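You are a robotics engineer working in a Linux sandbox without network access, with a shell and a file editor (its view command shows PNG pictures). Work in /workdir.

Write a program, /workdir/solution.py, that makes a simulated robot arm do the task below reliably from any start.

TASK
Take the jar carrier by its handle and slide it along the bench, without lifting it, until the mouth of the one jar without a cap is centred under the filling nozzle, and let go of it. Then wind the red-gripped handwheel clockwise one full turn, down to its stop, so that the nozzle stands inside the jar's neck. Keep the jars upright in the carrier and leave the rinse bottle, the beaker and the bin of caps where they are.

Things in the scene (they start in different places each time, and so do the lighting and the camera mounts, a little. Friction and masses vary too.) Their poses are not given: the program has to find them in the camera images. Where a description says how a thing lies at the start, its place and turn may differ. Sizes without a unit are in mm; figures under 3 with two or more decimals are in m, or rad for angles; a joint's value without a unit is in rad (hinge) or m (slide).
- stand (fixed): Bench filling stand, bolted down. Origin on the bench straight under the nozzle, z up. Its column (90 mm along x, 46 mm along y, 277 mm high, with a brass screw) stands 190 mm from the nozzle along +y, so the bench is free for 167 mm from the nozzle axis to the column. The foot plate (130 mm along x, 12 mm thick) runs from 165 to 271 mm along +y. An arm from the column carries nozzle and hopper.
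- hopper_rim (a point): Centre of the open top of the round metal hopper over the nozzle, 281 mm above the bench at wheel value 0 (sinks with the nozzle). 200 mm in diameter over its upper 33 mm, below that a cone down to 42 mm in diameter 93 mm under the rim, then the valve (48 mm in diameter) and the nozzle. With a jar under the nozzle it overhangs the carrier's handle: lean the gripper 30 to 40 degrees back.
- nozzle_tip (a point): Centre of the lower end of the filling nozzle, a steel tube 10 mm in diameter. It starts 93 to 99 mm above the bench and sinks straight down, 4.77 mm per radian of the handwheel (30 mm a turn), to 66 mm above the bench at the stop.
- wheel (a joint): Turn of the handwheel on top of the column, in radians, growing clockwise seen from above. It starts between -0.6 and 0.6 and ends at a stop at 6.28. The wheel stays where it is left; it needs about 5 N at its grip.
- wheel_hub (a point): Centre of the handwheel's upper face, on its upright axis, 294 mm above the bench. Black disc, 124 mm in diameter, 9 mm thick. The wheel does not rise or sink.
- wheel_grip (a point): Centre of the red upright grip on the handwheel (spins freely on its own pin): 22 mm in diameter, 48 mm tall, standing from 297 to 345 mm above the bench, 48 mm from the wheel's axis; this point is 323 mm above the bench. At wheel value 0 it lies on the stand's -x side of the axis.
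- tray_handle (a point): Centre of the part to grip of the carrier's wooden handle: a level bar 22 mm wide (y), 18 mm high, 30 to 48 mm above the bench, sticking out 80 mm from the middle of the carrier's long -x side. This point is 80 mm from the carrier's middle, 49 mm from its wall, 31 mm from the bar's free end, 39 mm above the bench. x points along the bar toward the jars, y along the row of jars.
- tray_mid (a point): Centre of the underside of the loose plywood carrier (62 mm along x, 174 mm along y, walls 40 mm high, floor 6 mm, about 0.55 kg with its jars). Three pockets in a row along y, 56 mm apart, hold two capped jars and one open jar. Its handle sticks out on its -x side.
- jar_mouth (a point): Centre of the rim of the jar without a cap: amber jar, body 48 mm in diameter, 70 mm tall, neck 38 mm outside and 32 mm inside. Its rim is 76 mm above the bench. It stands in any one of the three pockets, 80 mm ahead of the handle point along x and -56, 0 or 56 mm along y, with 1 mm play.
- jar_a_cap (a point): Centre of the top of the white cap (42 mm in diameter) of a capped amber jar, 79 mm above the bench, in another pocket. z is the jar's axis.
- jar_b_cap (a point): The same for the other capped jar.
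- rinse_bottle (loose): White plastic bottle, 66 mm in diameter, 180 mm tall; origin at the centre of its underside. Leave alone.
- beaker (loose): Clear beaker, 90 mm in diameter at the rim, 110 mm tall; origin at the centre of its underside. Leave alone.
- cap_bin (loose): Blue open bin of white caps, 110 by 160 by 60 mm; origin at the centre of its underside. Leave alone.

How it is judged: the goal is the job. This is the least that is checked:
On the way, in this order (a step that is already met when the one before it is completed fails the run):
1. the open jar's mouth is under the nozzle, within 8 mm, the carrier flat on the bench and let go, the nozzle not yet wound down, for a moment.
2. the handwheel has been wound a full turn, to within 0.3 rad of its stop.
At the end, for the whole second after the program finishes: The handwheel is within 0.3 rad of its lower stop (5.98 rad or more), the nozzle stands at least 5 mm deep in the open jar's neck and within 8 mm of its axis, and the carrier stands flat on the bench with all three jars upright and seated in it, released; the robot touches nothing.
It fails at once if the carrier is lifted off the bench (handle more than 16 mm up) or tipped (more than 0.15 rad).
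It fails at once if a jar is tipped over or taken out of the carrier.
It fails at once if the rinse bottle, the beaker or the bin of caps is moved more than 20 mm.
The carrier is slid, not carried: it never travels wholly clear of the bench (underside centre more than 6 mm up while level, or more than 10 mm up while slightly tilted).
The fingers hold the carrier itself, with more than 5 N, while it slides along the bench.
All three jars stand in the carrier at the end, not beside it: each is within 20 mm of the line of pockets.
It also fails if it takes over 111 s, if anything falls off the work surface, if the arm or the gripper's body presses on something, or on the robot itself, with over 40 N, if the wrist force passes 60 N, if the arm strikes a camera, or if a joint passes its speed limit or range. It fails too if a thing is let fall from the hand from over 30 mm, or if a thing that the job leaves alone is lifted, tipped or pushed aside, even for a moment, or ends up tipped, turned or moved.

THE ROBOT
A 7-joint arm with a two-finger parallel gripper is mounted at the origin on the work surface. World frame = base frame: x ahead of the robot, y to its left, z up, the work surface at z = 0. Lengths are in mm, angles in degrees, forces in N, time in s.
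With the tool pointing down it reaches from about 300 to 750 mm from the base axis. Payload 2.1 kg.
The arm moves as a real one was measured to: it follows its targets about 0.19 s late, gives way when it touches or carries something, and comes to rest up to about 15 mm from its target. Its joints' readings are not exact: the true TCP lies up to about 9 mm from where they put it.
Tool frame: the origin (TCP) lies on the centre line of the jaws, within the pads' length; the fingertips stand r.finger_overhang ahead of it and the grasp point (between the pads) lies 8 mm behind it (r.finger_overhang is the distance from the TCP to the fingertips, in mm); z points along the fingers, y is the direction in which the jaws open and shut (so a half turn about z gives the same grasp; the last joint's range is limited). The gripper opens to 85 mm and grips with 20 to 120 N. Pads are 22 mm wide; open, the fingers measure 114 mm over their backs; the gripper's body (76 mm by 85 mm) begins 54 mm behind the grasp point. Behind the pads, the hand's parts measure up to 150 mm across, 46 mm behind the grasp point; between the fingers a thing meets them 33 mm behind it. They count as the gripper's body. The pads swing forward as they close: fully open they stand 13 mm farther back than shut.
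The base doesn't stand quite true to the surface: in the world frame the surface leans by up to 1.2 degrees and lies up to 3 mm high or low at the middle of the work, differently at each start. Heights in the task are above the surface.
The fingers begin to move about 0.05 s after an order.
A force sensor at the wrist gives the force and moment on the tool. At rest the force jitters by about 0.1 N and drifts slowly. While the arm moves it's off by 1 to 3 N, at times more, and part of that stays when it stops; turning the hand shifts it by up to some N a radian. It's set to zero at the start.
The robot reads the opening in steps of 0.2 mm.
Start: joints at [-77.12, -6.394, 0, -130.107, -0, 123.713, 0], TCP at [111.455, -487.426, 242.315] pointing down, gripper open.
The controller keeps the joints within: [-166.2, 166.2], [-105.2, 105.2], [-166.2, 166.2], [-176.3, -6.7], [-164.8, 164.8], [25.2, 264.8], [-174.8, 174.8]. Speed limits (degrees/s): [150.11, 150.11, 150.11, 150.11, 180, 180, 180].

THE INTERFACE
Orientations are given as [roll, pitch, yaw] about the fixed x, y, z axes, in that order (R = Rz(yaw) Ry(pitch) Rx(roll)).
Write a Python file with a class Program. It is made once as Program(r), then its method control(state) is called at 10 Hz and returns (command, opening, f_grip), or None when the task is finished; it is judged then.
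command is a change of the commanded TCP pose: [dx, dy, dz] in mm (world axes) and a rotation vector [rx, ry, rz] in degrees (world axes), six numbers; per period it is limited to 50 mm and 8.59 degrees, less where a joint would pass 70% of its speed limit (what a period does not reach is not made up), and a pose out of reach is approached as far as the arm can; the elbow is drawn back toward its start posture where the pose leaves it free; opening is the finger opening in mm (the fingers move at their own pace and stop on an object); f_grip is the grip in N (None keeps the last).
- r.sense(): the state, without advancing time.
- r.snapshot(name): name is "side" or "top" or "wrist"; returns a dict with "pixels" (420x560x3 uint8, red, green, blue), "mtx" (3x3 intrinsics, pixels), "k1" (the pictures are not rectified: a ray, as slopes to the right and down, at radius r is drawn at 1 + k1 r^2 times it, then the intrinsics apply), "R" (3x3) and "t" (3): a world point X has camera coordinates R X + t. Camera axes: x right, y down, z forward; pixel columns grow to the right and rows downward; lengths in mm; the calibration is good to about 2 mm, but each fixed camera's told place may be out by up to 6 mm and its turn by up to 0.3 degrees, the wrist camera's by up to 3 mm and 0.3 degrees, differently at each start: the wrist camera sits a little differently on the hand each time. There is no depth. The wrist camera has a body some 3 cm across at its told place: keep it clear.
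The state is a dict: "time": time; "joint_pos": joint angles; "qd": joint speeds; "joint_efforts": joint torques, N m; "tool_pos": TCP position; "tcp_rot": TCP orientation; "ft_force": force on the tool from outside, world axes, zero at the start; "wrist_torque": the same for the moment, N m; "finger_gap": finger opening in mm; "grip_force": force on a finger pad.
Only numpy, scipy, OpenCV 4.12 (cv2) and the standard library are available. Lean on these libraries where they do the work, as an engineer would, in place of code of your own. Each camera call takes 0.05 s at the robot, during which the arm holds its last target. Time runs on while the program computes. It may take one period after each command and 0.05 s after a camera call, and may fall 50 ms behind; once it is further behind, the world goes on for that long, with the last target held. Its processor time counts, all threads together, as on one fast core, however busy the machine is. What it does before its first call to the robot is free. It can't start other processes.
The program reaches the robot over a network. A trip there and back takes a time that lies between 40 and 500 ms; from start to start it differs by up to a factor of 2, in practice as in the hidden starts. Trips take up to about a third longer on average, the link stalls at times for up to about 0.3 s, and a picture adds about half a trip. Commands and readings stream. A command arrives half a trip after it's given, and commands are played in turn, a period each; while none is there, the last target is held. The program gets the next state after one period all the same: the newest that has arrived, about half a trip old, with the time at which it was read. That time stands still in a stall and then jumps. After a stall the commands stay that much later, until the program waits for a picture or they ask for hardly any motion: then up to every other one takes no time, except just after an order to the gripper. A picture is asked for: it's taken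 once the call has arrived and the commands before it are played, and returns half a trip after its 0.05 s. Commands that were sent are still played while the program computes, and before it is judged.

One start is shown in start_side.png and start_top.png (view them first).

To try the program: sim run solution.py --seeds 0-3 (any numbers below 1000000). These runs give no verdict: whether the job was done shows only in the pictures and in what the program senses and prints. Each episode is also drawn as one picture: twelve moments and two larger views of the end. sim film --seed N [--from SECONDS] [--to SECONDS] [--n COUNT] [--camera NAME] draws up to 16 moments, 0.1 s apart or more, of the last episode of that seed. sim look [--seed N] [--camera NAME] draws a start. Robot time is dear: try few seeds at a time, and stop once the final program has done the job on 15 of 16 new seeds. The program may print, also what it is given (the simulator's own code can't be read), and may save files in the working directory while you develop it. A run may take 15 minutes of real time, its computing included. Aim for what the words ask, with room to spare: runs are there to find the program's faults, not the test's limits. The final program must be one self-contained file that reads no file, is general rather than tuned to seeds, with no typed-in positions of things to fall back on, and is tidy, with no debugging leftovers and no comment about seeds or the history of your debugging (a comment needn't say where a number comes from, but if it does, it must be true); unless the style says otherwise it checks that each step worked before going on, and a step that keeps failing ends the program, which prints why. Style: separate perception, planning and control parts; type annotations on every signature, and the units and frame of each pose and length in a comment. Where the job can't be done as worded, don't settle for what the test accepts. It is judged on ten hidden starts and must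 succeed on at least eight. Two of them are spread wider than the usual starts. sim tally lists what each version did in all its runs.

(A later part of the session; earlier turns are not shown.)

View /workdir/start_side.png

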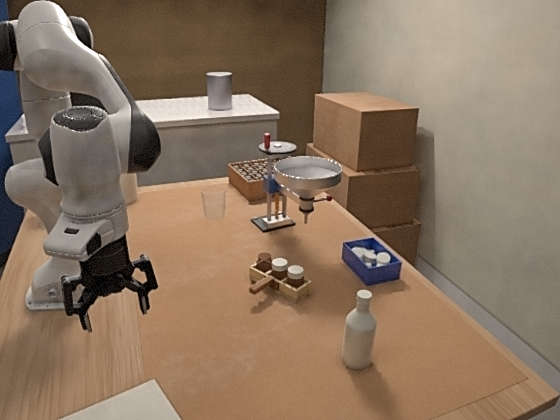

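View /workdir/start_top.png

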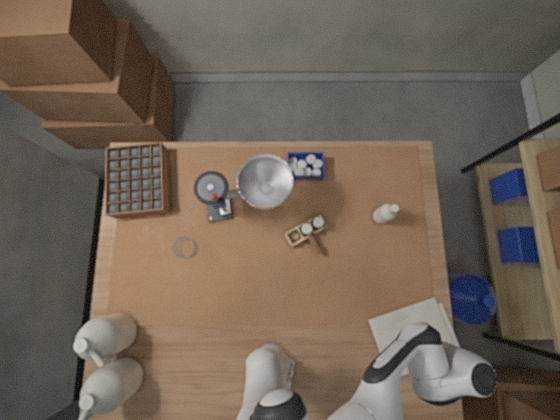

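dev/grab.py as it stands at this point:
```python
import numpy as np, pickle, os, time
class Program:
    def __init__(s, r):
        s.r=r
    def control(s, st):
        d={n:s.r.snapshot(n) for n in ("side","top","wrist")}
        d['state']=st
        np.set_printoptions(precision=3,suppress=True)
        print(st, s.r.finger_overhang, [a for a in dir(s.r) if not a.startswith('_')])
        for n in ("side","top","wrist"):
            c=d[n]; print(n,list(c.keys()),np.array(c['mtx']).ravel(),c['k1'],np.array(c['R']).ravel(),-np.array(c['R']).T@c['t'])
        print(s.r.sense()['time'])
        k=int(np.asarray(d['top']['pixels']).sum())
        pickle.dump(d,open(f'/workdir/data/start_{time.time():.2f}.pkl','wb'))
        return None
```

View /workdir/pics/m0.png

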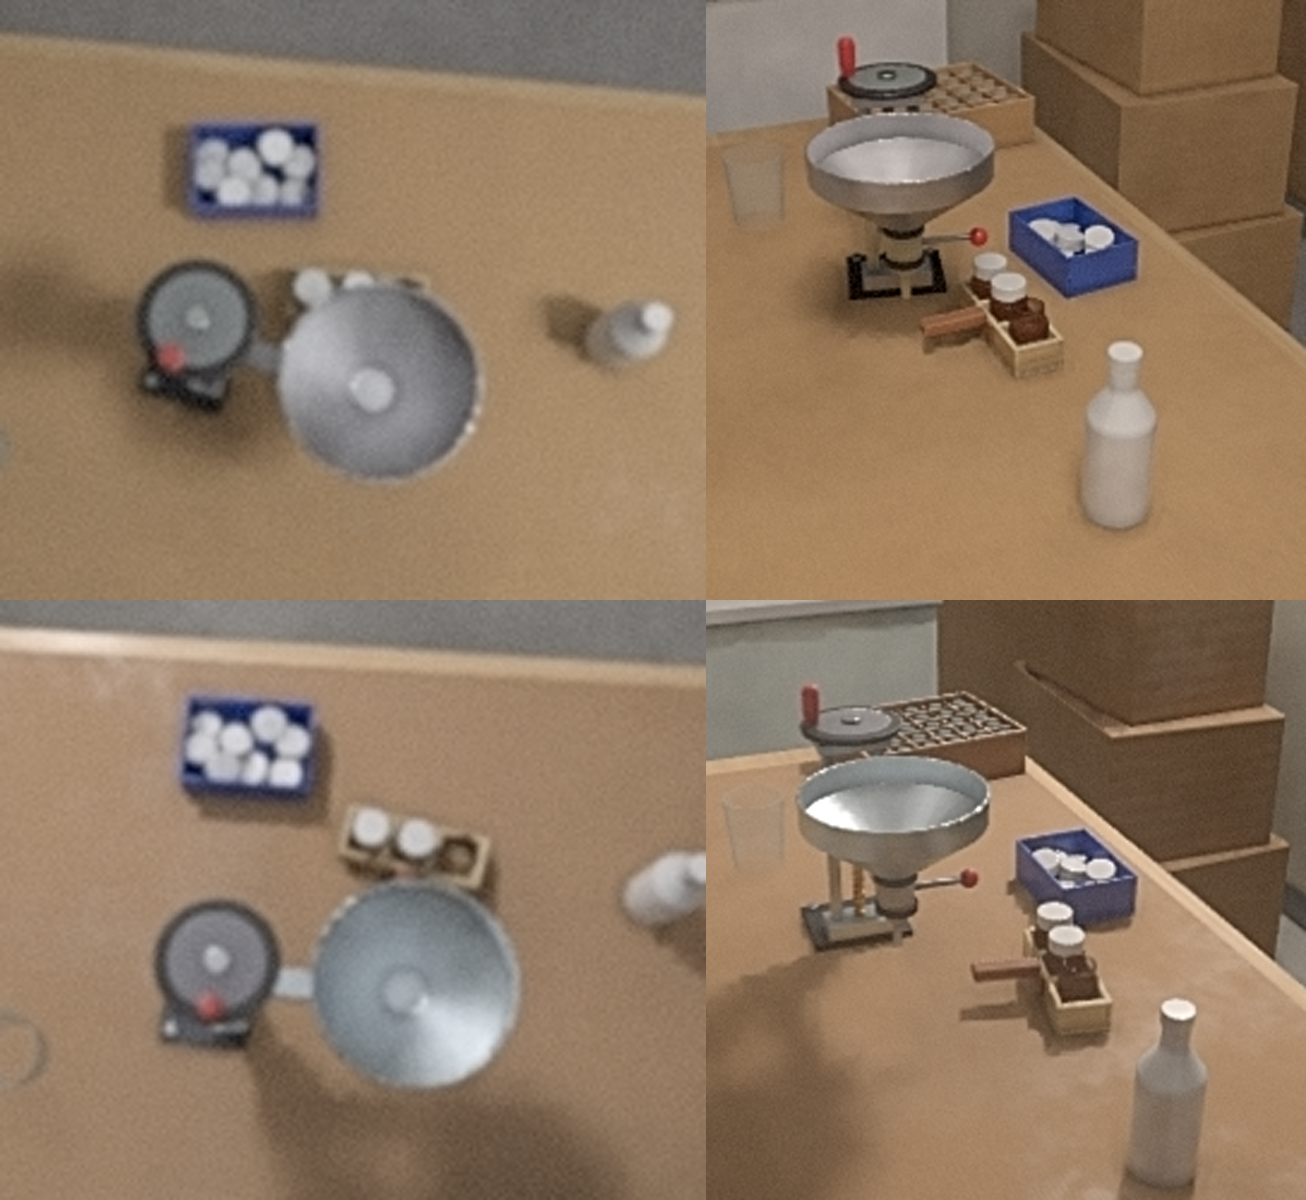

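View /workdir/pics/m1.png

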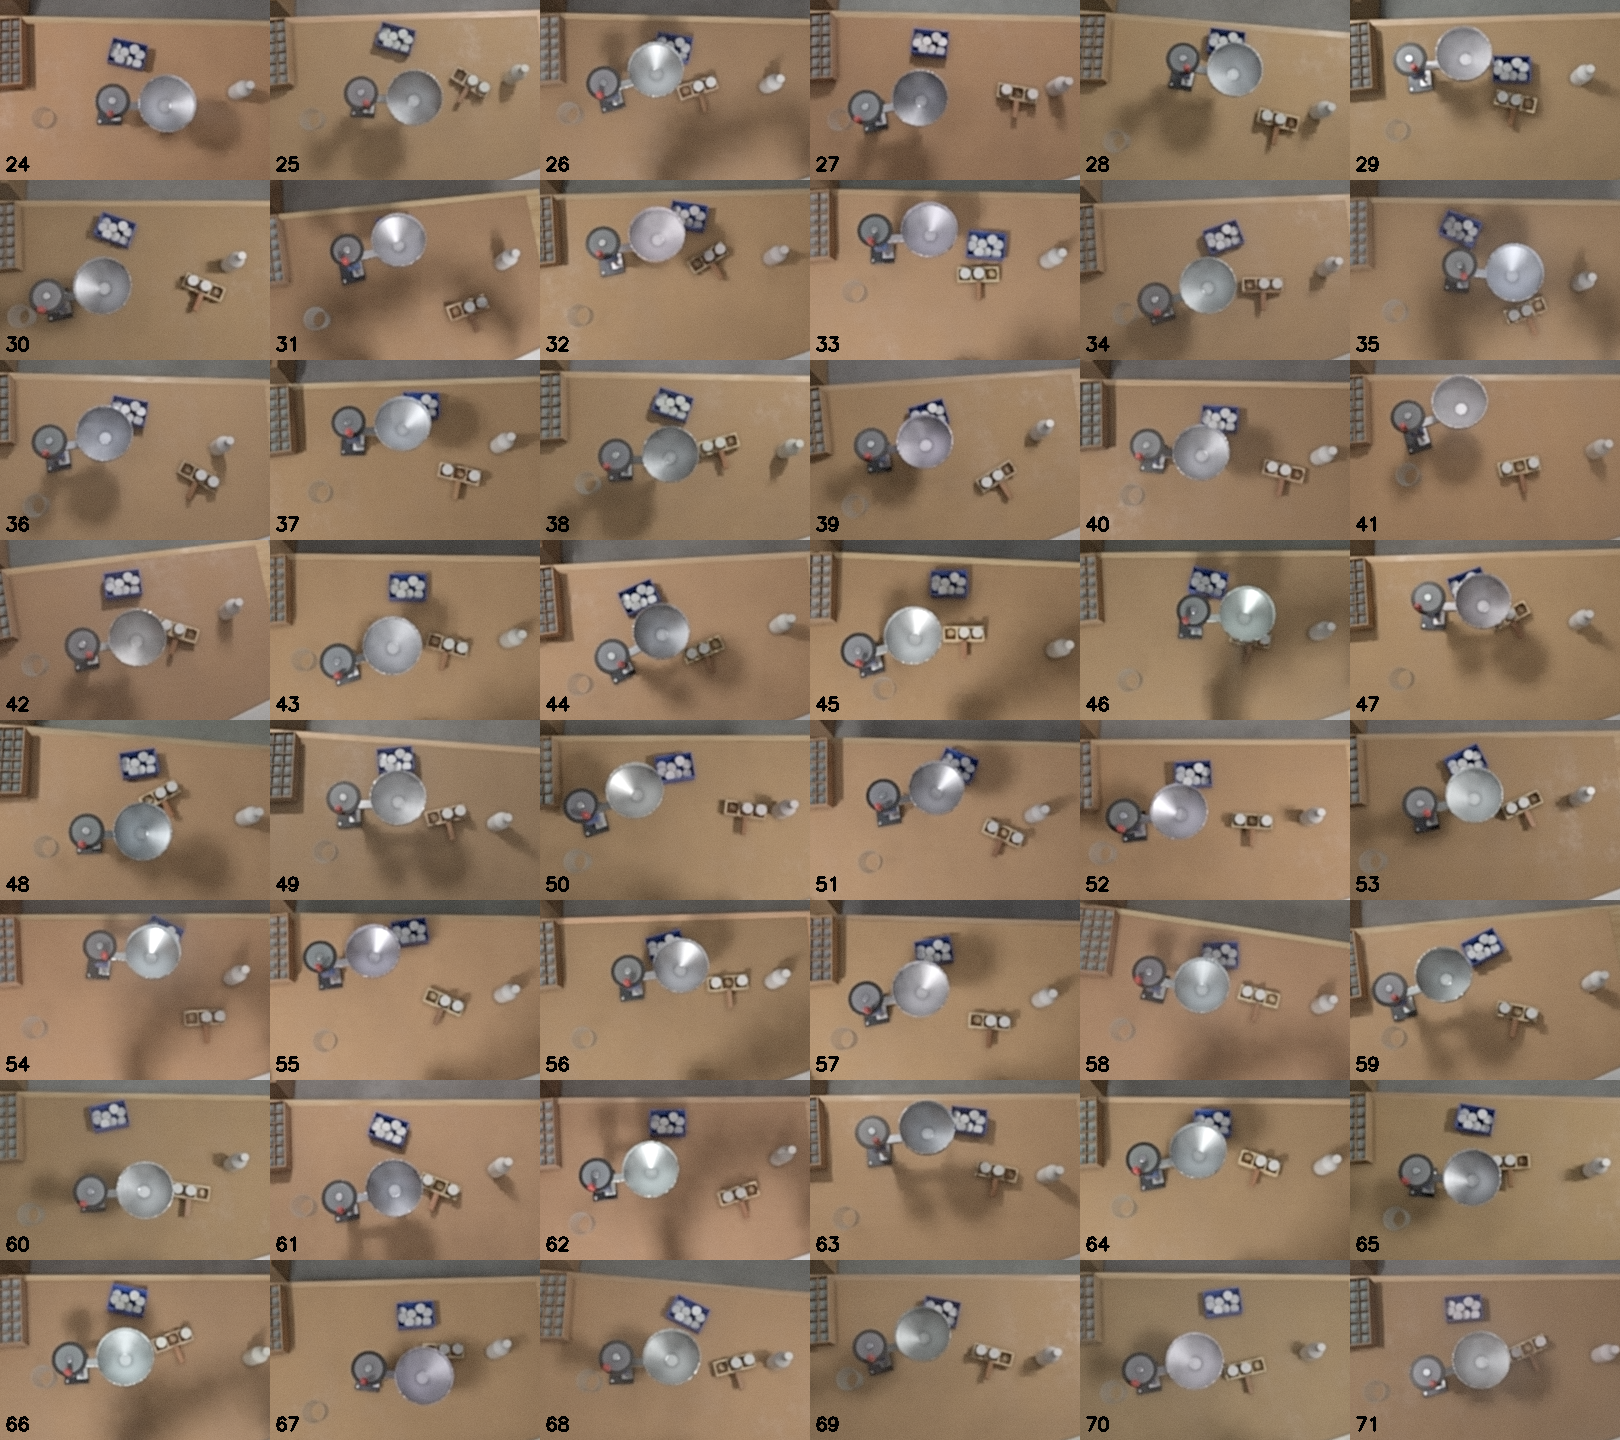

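```bash
cd /workdir; cat > dev/grab.py <<'E'
import pickle, time
class Program:
    def __init__(s, r):
        s.r=r
    def control(s, st):
        d={n:s.r.snapshot(n) for n in ("side","top")}
        pickle.dump(d,open(f'/workdir/data/start_{time.time():.3f}.pkl','wb'))
        return None
E
sim run dev/grab.py --seeds 4,6,8,9,12,16,18,22,23,24,29,30,31,33,35,41,42,46,47,48,50,54,61,65,67 | grep seed
cat > dev/name.py <<'E'
import glob,pickle,cv2,numpy as np,os
L={int(f.split('_')[1][:-4]):cv2.imread(f)[...,::-1].astype(np.float32) for f in glob.glob('looks/top_*.png')}
for f in glob.glob('data/start_*.pkl'):
    d=pickle.load(open(f,'rb')); e={k:np.abs(v-d['top']['pixels']).mean() for k,v in L.items()}
    k=min(e,key=e.get); os.rename(f,f'data/s{k}.pkl'); print(k,round(e[k],1),end='; ')
E
python3 dev/name.py; ls pics
```

```text
seed 4: ran (2.73 s)
seed 6: ran (2.88 s)
seed 8: ran (2.38 s)
seed 9: ran (2.37 s)
seed 12: ran (2.43 s)
seed 16: ran (2.96 s)
seed 18: ran (2.92 s)
seed 22: ran (2.36 s)
seed 23: ran (2.38 s)
seed 24: ran (2.43 s)
seed 29: ran (2.86 s)
seed 30: ran (2.28 s)
seed 31: ran (2.35 s)
seed 33: ran (2.77 s)
seed 35: ran (2.28 s)
seed 41: ran (2.29 s)
seed 42: ran (2.87 s)
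seed 46: ran (2.68 s)
seed 47: ran (2.38 s)
seed 48: ran (2.45 s)
seed 50: ran (2.54 s)
seed 54: ran (2.38 s)
seed 61: ran (2.44 s)
seed 65: ran (2.57 s)
seed 67: ran (2.73 s)
23 3.6; 48 3.7; 65 3.7; 2 3.7; 29 3.5; 67 3.7; 1 3.3; 41 3.6; 31 3.5; 4 3.4; 6 3.4; 22 3.4; 16 3.7; 3 3.5; 50 3.6; 47 3.9; 33 3.4; 61 3.6; 8 3.6; 46 3.5; 30 3.7; 0 3.6; 24 3.8; 35 3.4; 9 3.7; 18 3.4; 42 3.6; 54 3.4; 12 3.6; look_1.png
look_2.png
look_3.png
m0.png
m1.png
m2.png
```

```bash
cd /workdir; cat > dev/v1.py <<'E'
import pickle,cv2,numpy as np
def proj(c,X):
    P=X@np.array(c['R']).T+c['t']; u=P[...,:2]/P[...,2:]; u=u*(1+c['k1']*(u**2).sum(-1,keepdims=True)); K=np.array(c['mtx'])
    return u*[K[0,0],K[1,1]]+K[:2,2]
def plan(c,z,s=2.5):
    x,y=np.meshgrid(np.arange(900,250,-s),np.arange(500,-550,-s),indexing='ij')
    uv=proj(c,np.stack([x,y,x*0+z],-1)).astype(np.float32)
    return cv2.remap(c['pixels'],uv,None,cv2.INTER_CUBIC)[...,::-1]
rows=[]
for s in (2,6,24,46,47):
    d=pickle.load(open(f'data/s{s}.pkl','rb'))
    rows.append(np.hstack([plan(d['top'],281),plan(d['top'],76),plan(d['side'],76)]))
cv2.imwrite('pics/m0.png',np.vstack(rows))
ims=[]
for s in (2,6,24,46,47,9,18,35):
    d=pickle.load(open(f'data/s{s}.pkl','rb'))
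    ims.append(cv2.resize(d['side']['pixels'][170:370,220:400,::-1],None,fx=2.3,fy=2.3,interpolation=cv2.INTER_CUBIC))
cv2.imwrite('pics/m1.png',np.vstack([np.hstack(ims[:4]),np.hstack(ims[4:])]))
E
python3 dev/v1.py
```

View /workdir/pics/m0.png

View /workdir/pics/m1.png

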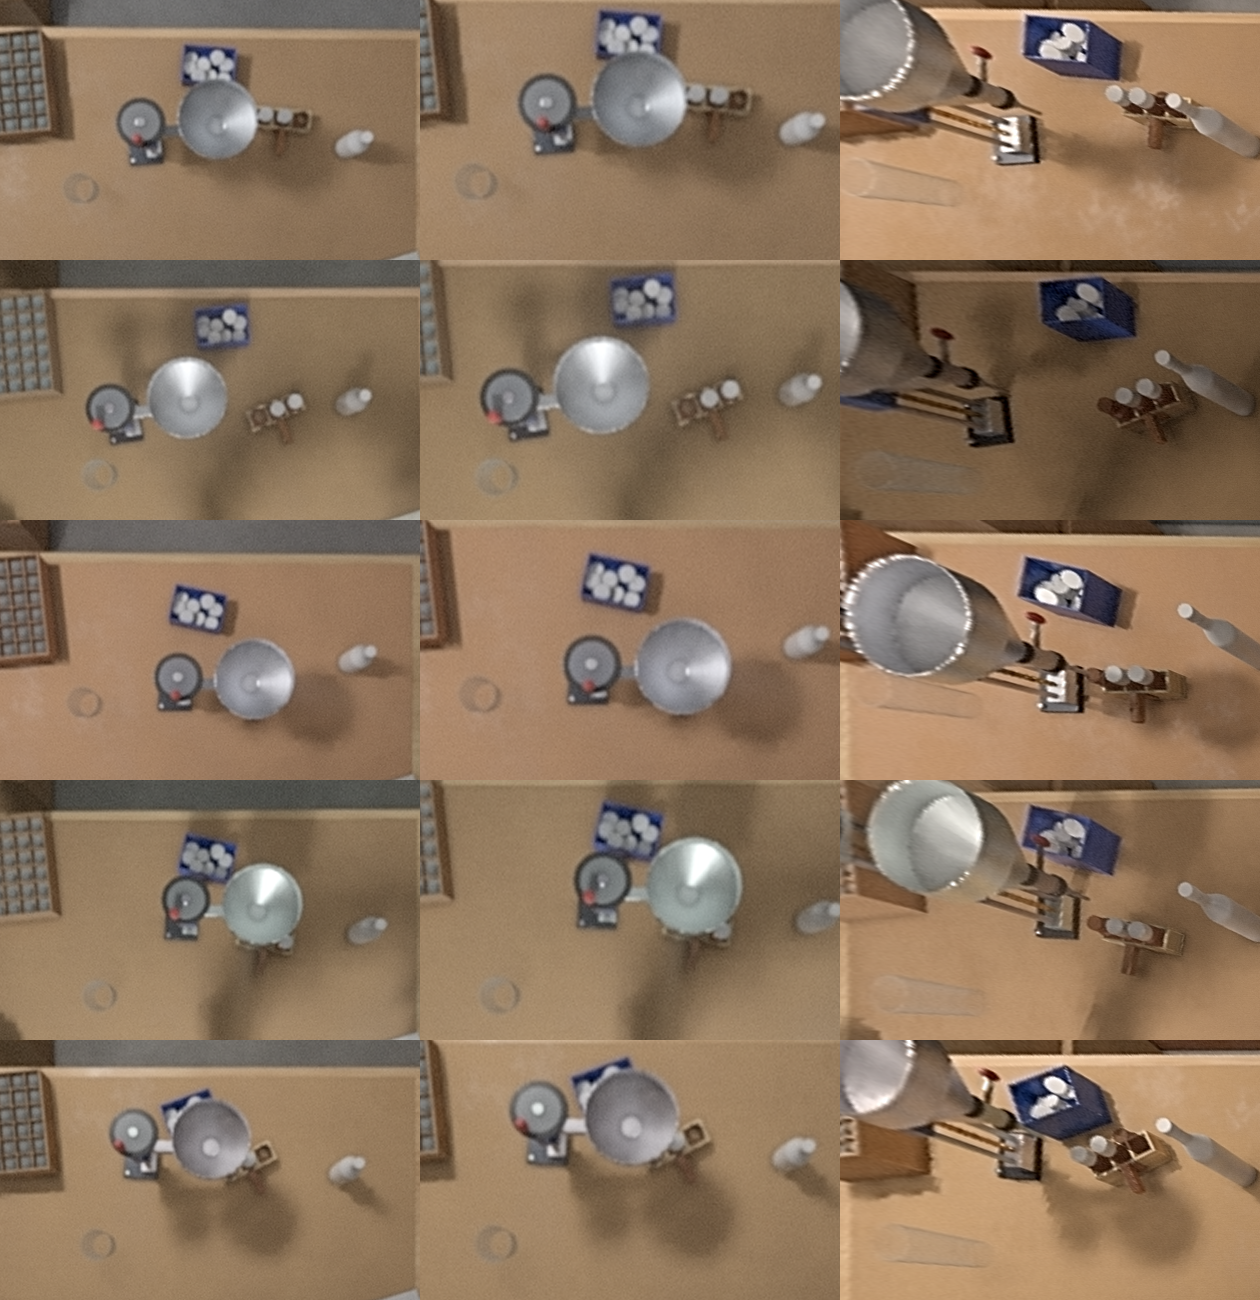

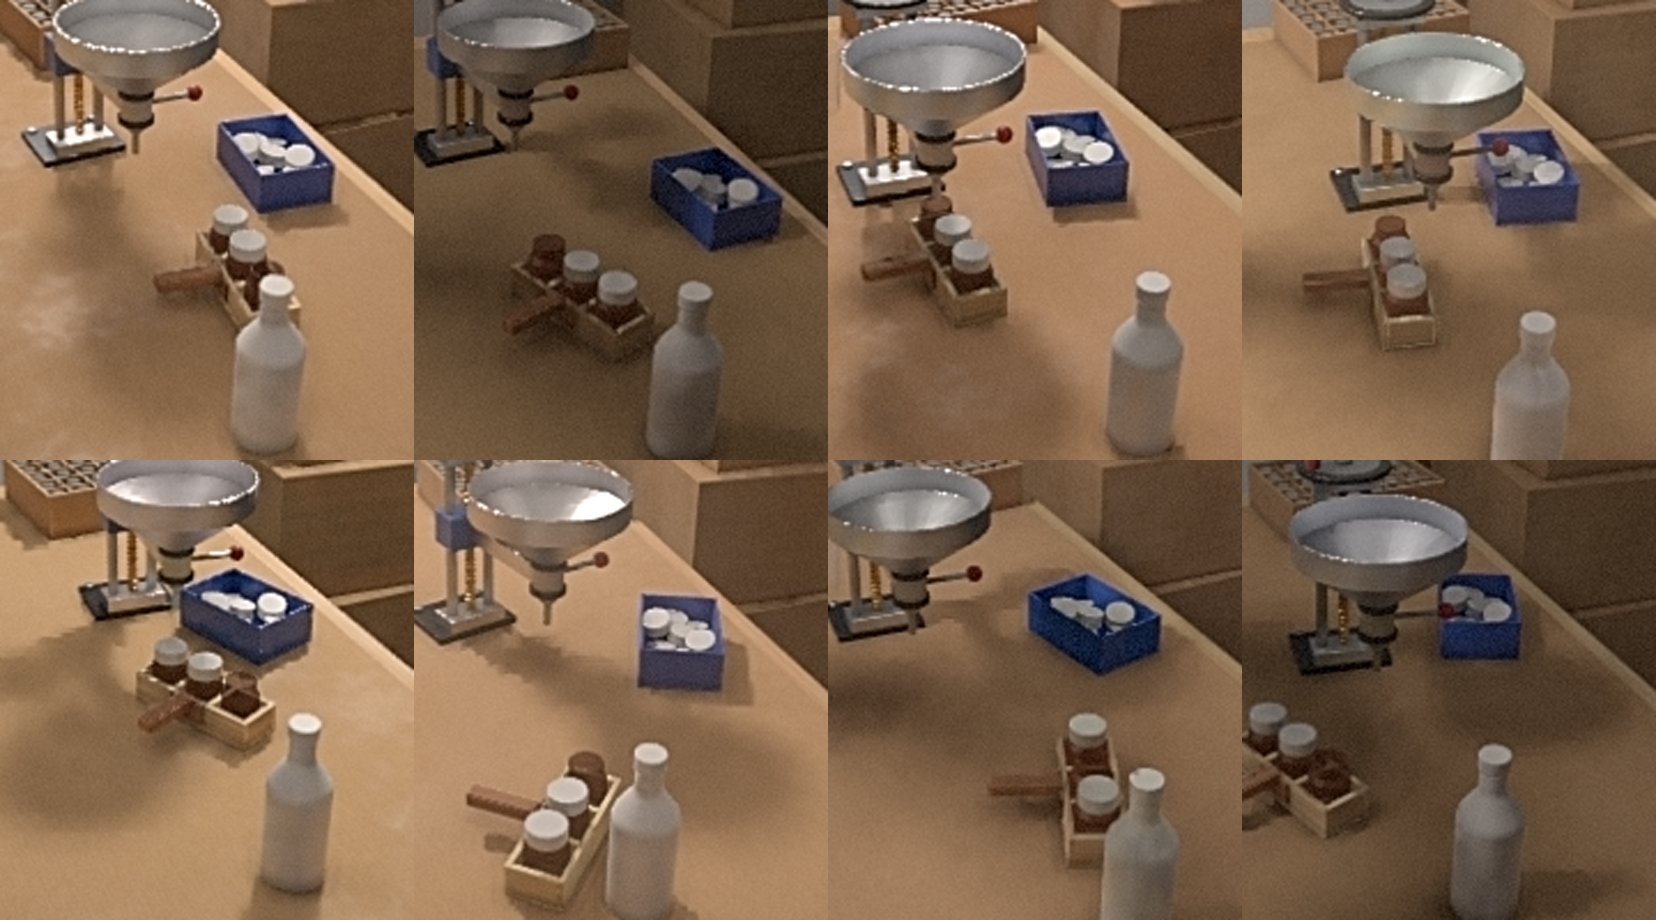

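```bash
cd /workdir; cat > dev/p1.py <<'E'
from __future__ import annotations

from dataclasses import dataclass, replace
from typing import Any, Callable, Generator, Iterable, Optional, Sequence

import cv2
import numpy as np
from scipy import ndimage, optimize
from scipy.spatial.transform import Rotation

cv2.setNumThreads(1)
Array = np.ndarray


class StepFailed(Exception):
    """A step of the job cannot be completed; the message says why."""


# ======================================================================================
# Geometry of the things (mm, each in its own frame: origin on the bench, z up)
# ======================================================================================
HOPPER_RADIUS, HOPPER_TOP = 100.0, 281.0
COLUMN_Y = 190.0
WHEEL_RADIUS, WHEEL_TOP = 62.0, 294.0
CRANK_RADIUS, GRIP_Z = 48.0, 323.0
POCKETS_Y = (-56.0, 0.0, 56.0)
HANDLE_X, HANDLE_Z = -80.0, 39.0
BIN_HALF = np.array([55.0, 80.0, 30.0])


def rot_z(angle: float) -> Array:
    """Rotation matrix about z; angle in rad."""
    c, s = np.cos(angle), np.sin(angle)
    return np.array([[c, -s, 0.0], [s, c, 0.0], [0.0, 0.0, 1.0]])


def wrap(angle: float) -> float:
    """The same angle (rad) within -pi..pi."""
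    return (angle + np.pi) % (2 * np.pi) - np.pi


@dataclass(frozen=True)
class Placement:
    """Pose of an upright thing: origin in mm and yaw in rad, world frame."""
    x: float
    y: float
    yaw: float = 0.0
    z: float = 0.0

    @property
    def origin(self) -> Array:
        return np.array([self.x, self.y, self.z])

    def to_world(self, points: Any) -> Array:
        """Points (mm) from the thing's frame to the world frame."""
        return np.asarray(points, float) @ rot_z(self.yaw).T + self.origin

    def to_local(self, points: Any) -> Array:
        """Points (mm) from the world frame to the thing's frame."""
        return (np.asarray(points, float) - self.origin) @ rot_z(self.yaw)


def ring(radius: float, z: float, count: int = 24, centre: Sequence[float] = (0.0, 0.0)) -> Array:
    """Points (mm) on a level circle."""
    a = np.linspace(0, 2 * np.pi, count, endpoint=False)
    return np.column_stack([centre[0] + radius * np.cos(a), centre[1] + radius * np.sin(a), np.full(count, z)])


def box_corners(low: Sequence[float], high: Sequence[float]) -> Array:
    """The eight corners (mm) of a box."""
    return np.array(np.meshgrid(*zip(low, high), indexing="ij"), float).reshape(3, -1).T


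@dataclass
class Scene:
    stand: Placement
    wheel: float
    carrier: Placement
    pocket_y: float
    bottle: Placement
    cap_bin: Placement


class Picture:
    """A camera picture with its calibration and the colour cues drawn from it."""

    def __init__(self, shot: dict) -> None:
        self.rot = np.asarray(shot["R"], float)
        self.shift = np.asarray(shot["t"], float)
        self.matrix = np.asarray(shot["mtx"], float)
        self.k1 = float(shot["k1"])
        self.centre = -self.rot.T @ self.shift  # mm, world frame
        self.rgb = cv2.GaussianBlur(np.asarray(shot["pixels"], np.float32), (0, 0), 0.7)

    def project(self, points: Array) -> Array:
        """Pixel (column, row) of world points (mm)."""
        local = points @ self.rot.T + self.shift
        slope = local[..., :2] / np.maximum(local[..., 2:], 1.0)
        slope = slope * (1 + self.k1 * np.minimum((slope ** 2).sum(-1, keepdims=True), 1.5))
        return slope * np.diag(self.matrix)[:2] + self.matrix[:2, 2]

    def silhouette(self, *solids: Array) -> Array:
        """Mask (0..1) of the pixels covered by convex solids, each given by world points (mm)."""
        mask = np.zeros(self.rgb.shape[:2], np.uint8)
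        for points in solids:
            hull = cv2.convexHull(np.round(self.project(points) * 16).astype(np.int32))
            cv2.fillConvexPoly(mask, hull, 255, cv2.LINE_AA, 4)
        return mask.astype(np.float32) / 255


def sample(image: Array, pixels: Array) -> Array:
    """Bilinear lookup of an image at a 2-D array of pixels; zero outside."""
    return cv2.remap(image, pixels.astype(np.float32), None, cv2.INTER_LINEAR)


def ramp(value: Array, low: float, high: float) -> Array:
    return np.clip((value - low) / (high - low), 0, 1).astype(np.float32)


class Survey:
    """A fixed camera's colour cues (0..1), taken relative to the bench's colour, and their plan views."""
    CELL = 4.0  # mm
    XS = np.arange(260.0, 900.0, CELL)  # mm, world frame: the bench ahead of the robot
    YS = np.arange(-560.0, 560.0, CELL)

    def __init__(self, picture: Picture) -> None:
        self.picture = picture
        r, g, b = np.moveaxis(picture.rgb + 4.0, -1, 0)
        warmth, redness, light = (r - b) / (r + b), (r - g) / (r + g), r + g + b
        bench_warmth, bench_redness, bench_light = (np.median(self.plan(c, 0.0)) for c in (warmth, redness, light))
        self.blue = ramp(-warmth, 0.08, 0.22)
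        self.bench = ramp(warmth / bench_warmth, 0.45, 0.75)
        self.pale = (1 - self.bench) * (1 - self.blue)
        self.dark = ramp(-light / bench_light, -0.85, -0.45)
        self.brown = ramp(redness - bench_redness, 0.02, 0.09)
        self.red = ramp(redness - bench_redness, 0.08, 0.25)

    def plan(self, cue: Array, z: float) -> Array:
        """The cue as it falls on the level plane at height z (mm); rows follow XS, columns YS."""
        x, y = np.meshgrid(self.XS, self.YS, indexing="ij")
        return sample(cue, self.picture.project(np.stack([x, y, np.full_like(x, z)], -1)))

    @classmethod
    def ring_mean(cls, plan: Array, inner: float, outer: float) -> Array:
        """Mean of a plan view between two radii (mm) around every cell."""
        reach = np.arange(-np.ceil(outer / cls.CELL), np.ceil(outer / cls.CELL) + 1) * cls.CELL
        radius = np.hypot(*np.meshgrid(reach, reach))
        kernel = ((radius >= inner) & (radius <= outer)).astype(np.float32)
        return cv2.filter2D(plan, -1, kernel / kernel.sum(), borderType=cv2.BORDER_CONSTANT)

    @classmethod
    def seen_from(cls, plan: Array, offset: Array) -> Array:
        """For every cell, the plan view's value at the offset (mm, world axes) from it."""
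        move = np.float32([[1, 0, -offset[1] / cls.CELL], [0, 1, -offset[0] / cls.CELL]])
        return cv2.warpAffine(plan, move, plan.shape[::-1])

    @classmethod
    def peak(cls, score: Array) -> tuple[float, float, float]:
        """Best score of a plan view and its x, y (mm, world frame)."""
        i, j = np.unravel_index(np.argmax(score), score.shape)
        return float(score[i, j]), float(cls.XS[i]), float(cls.YS[j])


def find_stand(top: Survey) -> Placement:
    """The pale hopper disc with the dark-rimmed wheel at the column's distance from it."""
    pale = top.plan(top.pale, HOPPER_TOP)
    hopper = top.ring_mean(pale, 0, 96) + top.ring_mean(pale, 88, 98) - 1.5 * top.ring_mean(pale, 103, 113)
    pale, dark = top.plan(top.pale, WHEEL_TOP), top.plan(top.dark, WHEEL_TOP)
    wheel = (top.ring_mean(pale, 0, 58) - top.ring_mean(pale, 66, 76)
             + top.ring_mean(dark, 52, 61) - top.ring_mean(dark, 66, 76))
    found = [(*top.peak(hopper + top.seen_from(wheel, rot_z(yaw) @ [0, COLUMN_Y, 0])), yaw)
             for yaw in np.radians(np.arange(-70, 70.1, 1.0))]
    score, x, y, yaw = max(found)
    print('stand',round(score,2),end=' ')
    if score < 1.5:
        raise StepFailed("the filling stand is not in the top picture")
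    return Placement(x, y, yaw)


def grip_point(stand: Placement, wheel: float) -> Array:
    """Centre of the red grip (mm, world frame) at a wheel value (rad)."""
    return stand.to_world([-CRANK_RADIUS * np.cos(wheel), COLUMN_Y + CRANK_RADIUS * np.sin(wheel), GRIP_Z])


def find_wheel_value(views: Sequence[Survey], stand: Placement) -> float:
    """Wheel value (rad, within -pi..pi) at which the grip covers most red."""
    values = np.arange(-np.pi, np.pi, 0.02)
    body = np.vstack([ring(7, z, 6) for z in (-15, 0, 15)])
    points = np.array([grip_point(stand, v) for v in values])[:, None] + body
    score = sum(sample(v.red, v.picture.project(points)).mean(1) for v in views)
    return float(values[np.argmax(ndimage.gaussian_filter1d(score, 4, mode="wrap"))])


def bin_solid(cap_bin: Placement, margin: float = 0.0) -> Array:
    return cap_bin.to_world(box_corners([-55 - margin, -80 - margin, 0], [55 + margin, 80 + margin, 60 + margin]))


def find_bin(views: Sequence[Survey]) -> Placement:
    """The box whose outline holds the blue pixels and no bench."""
    _, x, y = Survey.peak(sum(v.ring_mean(v.plan(v.blue, 40.0), 0, 90) for v in views))
    windows = []
    for v in views:
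        col, row = v.picture.project(np.array([x, y, 30.0])).astype(int)
        window = np.s_[max(row - 60, 0):row + 60, max(col - 70, 0):col + 70]
        windows.append((v.picture, window, (v.blue - v.bench)[window]))

    def cost(p: Array) -> float:
        solid = bin_solid(Placement(p[0], p[1], p[2] / 100))
        return -sum(float((picture.silhouette(solid)[window] * gain).sum()) for picture, window, gain in windows)

    fits = [optimize.minimize(cost, start, method="Nelder-Mead", options={
        "initial_simplex": start + np.vstack([np.zeros(3), 25 * np.eye(3)]), "xatol": 1, "fatol": 2})
        for start in (np.array([x, y, turn]) for turn in (-50.0, 0.0, 50.0, 157.0))]
    best = min(fits, key=lambda fit: fit.fun)
    print('bin',round(best.fun),end=' ')
    if best.fun > -150:
        raise StepFailed("the bin of caps is not in the pictures")
    return Placement(best.x[0], best.x[1], best.x[2] / 100)


def stand_solids(stand: Placement) -> list[Array]:
    """Convex parts of the stand, a little oversize (mm, world frame)."""
    return [stand.to_world(part) for part in (
        np.vstack([ring(108, 288), ring(108, 243), ring(30, 180)]),
        np.vstack([ring(30, 190), ring(30, 120)]),
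        np.vstack([ring(68, 300, centre=(0, COLUMN_Y)), ring(68, 280, centre=(0, COLUMN_Y))]),
        box_corners([-50, 160, 0], [50, 220, 280]), box_corners([-70, 160, 0], [70, 276, 15]))]


def bottle_solids(bottle: Placement) -> list[Array]:
    return [bottle.to_world(np.vstack([ring(37, 0), ring(37, 125), ring(18, 150)])),
            bottle.to_world(np.vstack([ring(19, 140), ring(19, 186)]))]


def find_bottle(views: Sequence[Survey], known: list[Array]) -> Placement:
    """The place where both cameras see a tall pale body with bench beside it."""
    scores = []
    for v in views:
        pale = v.pale * (1 - v.dark) * (1 - v.picture.silhouette(*known))
        plans = [v.plan(pale, z) for z in (20.0, 60.0, 100.0, 165.0)]
        inside = sum(v.ring_mean(p, 0, r) for p, r in zip(plans, (28, 28, 28, 12))) / 4
        scores.append(inside - v.ring_mean(plans[1], 45, 60))
    score, x, y = Survey.peak(sum(scores))
    print('bottle',round(score,2),end=' ')
    if score < 0.5:
        raise StepFailed("the rinse bottle is not in the pictures")
    return Placement(x, y)


def find_carrier(views: Sequence[Survey], known: list[Array]) -> tuple[Placement, float]:
    """Two white caps and a brown jar in a row, with the brown handle beside them. Also the open pocket's y (mm)."""
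    cap = jar = bar = 0.0
    for v in views:
        free = 1 - v.picture.silhouette(*known)
        pale, brown = v.plan(v.pale * free, 75.0), v.plan(v.brown * free, 68.0)
        white = v.ring_mean(pale, 0, 17)
        cap = cap + white - v.ring_mean(pale, 28, 36)
        jar = jar + 0.6 * v.ring_mean(brown, 0, 18) - white
        brown = v.plan(v.brown * free, HANDLE_Z)
        bar = bar + v.ring_mean(brown, 0, 9) - 0.7 * v.ring_mean(brown, 22, 32)
    found = []
    for yaw in np.radians(np.arange(-80, 80.1, 4.0)):
        turn = rot_z(yaw)
        handle = sum(Survey.seen_from(bar, turn @ [x, 0, 0]) for x in (-55, -77, -100)) / 2
        caps = [Survey.seen_from(cap, turn @ [0, y, 0]) for y in POCKETS_Y]
        for i, y in enumerate(POCKETS_Y):
            score = handle + sum(caps) - caps[i] + Survey.seen_from(jar, turn @ [0, y, 0])
            found.append((*Survey.peak(score), yaw, y))
    score, x, y, yaw, pocket_y = max(found)
    print('carrier',round(score,2),round(max(f[0] for f in found if f[4]!=pocket_y),2),end=' ')
    if score < 1.0:
        raise StepFailed("the carrier is not in the pictures")
    return Placement(x, y, yaw), pocket_y


def survey_scene(top: Picture, side: Picture) -> Scene:
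    """Rough places of all things from the two fixed cameras."""
    views = [Survey(top), Survey(side)]
    stand, cap_bin = find_stand(views[0]), find_bin(views)
    known = stand_solids(stand) + [bin_solid(cap_bin)]
    bottle = find_bottle(views, known)
    carrier, pocket_y = find_carrier(views, known + bottle_solids(bottle))
    return Scene(stand, find_wheel_value(views, stand), carrier, pocket_y, bottle, cap_bin)
E
cat > dev/t1.py <<'E'
import sys,glob,pickle,time; sys.path.insert(0,'dev')
from p1 import *
ims=[];S={}
for s in sorted(int(f[6:-4]) for f in glob.glob('data/s[0-9]*.pkl')):
    d=pickle.load(open(f'data/s{s}.pkl','rb')); t=time.time(); P=[Picture(d['top']),Picture(d['side'])]
    print(s,end=' '); sc=survey_scene(*P); S[s]=sc
    f=lambda p:f'({p.x:.0f},{p.y:.0f},{np.degrees(p.yaw):.0f})'
    print(f'{time.time()-t:.2f}s',f(sc.stand),f'{sc.wheel:.2f}',f(sc.carrier),sc.pocket_y,f(sc.bottle),f(sc.cap_bin),'handle rel',sc.carrier.to_local(sc.stand.origin)[:2].round()*-1-[80,0])
    row=[]
    for p,n,(x0,y0) in zip(P,('top','side'),((180,130),(190,130))):
        im=cv2.resize(d[n]['pixels'][...,::-1],None,fx=2,fy=2,interpolation=cv2.INTER_CUBIC)
        def dr(X,c): cv2.polylines(im,[cv2.convexHull((p.project(X)*2+.5).round().astype(np.int32))],True,c,1)
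        dr(sc.stand.to_world(ring(100,281)),(0,255,0));dr(sc.stand.to_world(ring(62,294,centre=(0,190))),(0,255,0));dr(grip_point(sc.stand,sc.wheel)+ring(11,22),(255,255,0))
        dr(bin_solid(sc.cap_bin),(0,255,255));dr(bottle_solids(sc.bottle)[0],(0,255,255))
        for y in POCKETS_Y: dr(sc.carrier.to_world(ring(21,79,centre=(0,y))),(0,0,255) if y==sc.pocket_y else (0,255,0))
        dr(sc.carrier.to_world(box_corners([-111,-11,30],[-31,11,48])),(255,0,0))
        row.append(im[2*y0:2*y0+(300 if n=='top' else 480),2*x0:2*x0+460])
    ims.append(cv2.resize(cv2.putText(np.vstack(row),str(s),(5,30),0,1,(0,0,0),2),None,fx=.7,fy=.7,interpolation=cv2.INTER_AREA))
ims+= [ims[0]*0]*(-len(ims)%15)
for k in range(len(ims)//15): cv2.imwrite(f'pics/m{k}.png',np.vstack([np.hstack(ims[15*k+5*i:15*k+5*i+5]) for i in range(3)]))
E
python3 dev/t1.py
```

View /workdir/pics/m0.png

View /workdir/pics/m1.png

```text
0 stand 2.4 bin -580 bottle 1.15 carrier 4.58 2.97 0.23s (620,-112,-8) 0.36 (588,-300,0) -56.0 (572,-480,0) (811,95,-7) handle rel [-112. -188.]
1 stand 2.74 bin -1029 bottle 1.2 carrier 3.84 2.75 0.24s (492,12,14) -0.50 (616,-192,28) 56.0 (548,-448,0) (785,-8,-4) handle rel [ -66. -238.]
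2 stand 2.35 bin -578 bottle 1.23 carrier 4.3 2.93 0.24s (604,-44,4) 0.20 (664,-248,-4) -56.0 (580,-444,0) (824,-14,-10) handle rel [  -6. -199.]
3 stand 2.28 bin -515 bottle 1.13 carrier 4.36 3.82 0.24s (624,-20,3) -0.50 (480,-240,8) 56.0 (612,-500,0) (813,-11,-12) handle rel [-253. -198.]
4 stand 2.22 bin -454 bottle 1.32 carrier 4.38 3.18 0.23s (668,-120,-12) 0.20 (544,-296,16) -56.0 (584,-496,0) (857,-11,169) handle rel [-248. -135.]
6 stand 2.47 bin -999 bottle 1.22 carrier 4.71 3.01 0.23s (556,32,8) 0.74 (556,-220,24) 56.0 (576,-444,0) (816,-51,3) handle rel [-182. -230.]
8 stand 2.7 bin -789 bottle 1.41 carrier 3.51 3.1 0.23s (508,108,25) 0.54 (540,-204,8) 56.0 (600,-452,0) (815,-71,-4) handle rel [ -92. -313.]
9 stand 2.6 bin -114 
Traceback (most recent call last):
  File "/workdir/dev/t1.py", line 6, in <module>
    print(s,end=' '); sc=survey_scene(*P); S[s]=sc
                         ~~~~~~~~~~~~^^^^
  File "/workdir/dev/p1.py", line 279, in survey_scene
    stand, cap_bin = find_stand(views[0]), find_bin(views)
                                           ~~~~~~~~^^^^^^^
  File "/workdir/dev/p1.py", line 217, in find_bin
    raise StepFailed("the bin of caps is not in the pictures")
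p1.StepFailed: the bin of caps is not in the pictures
```

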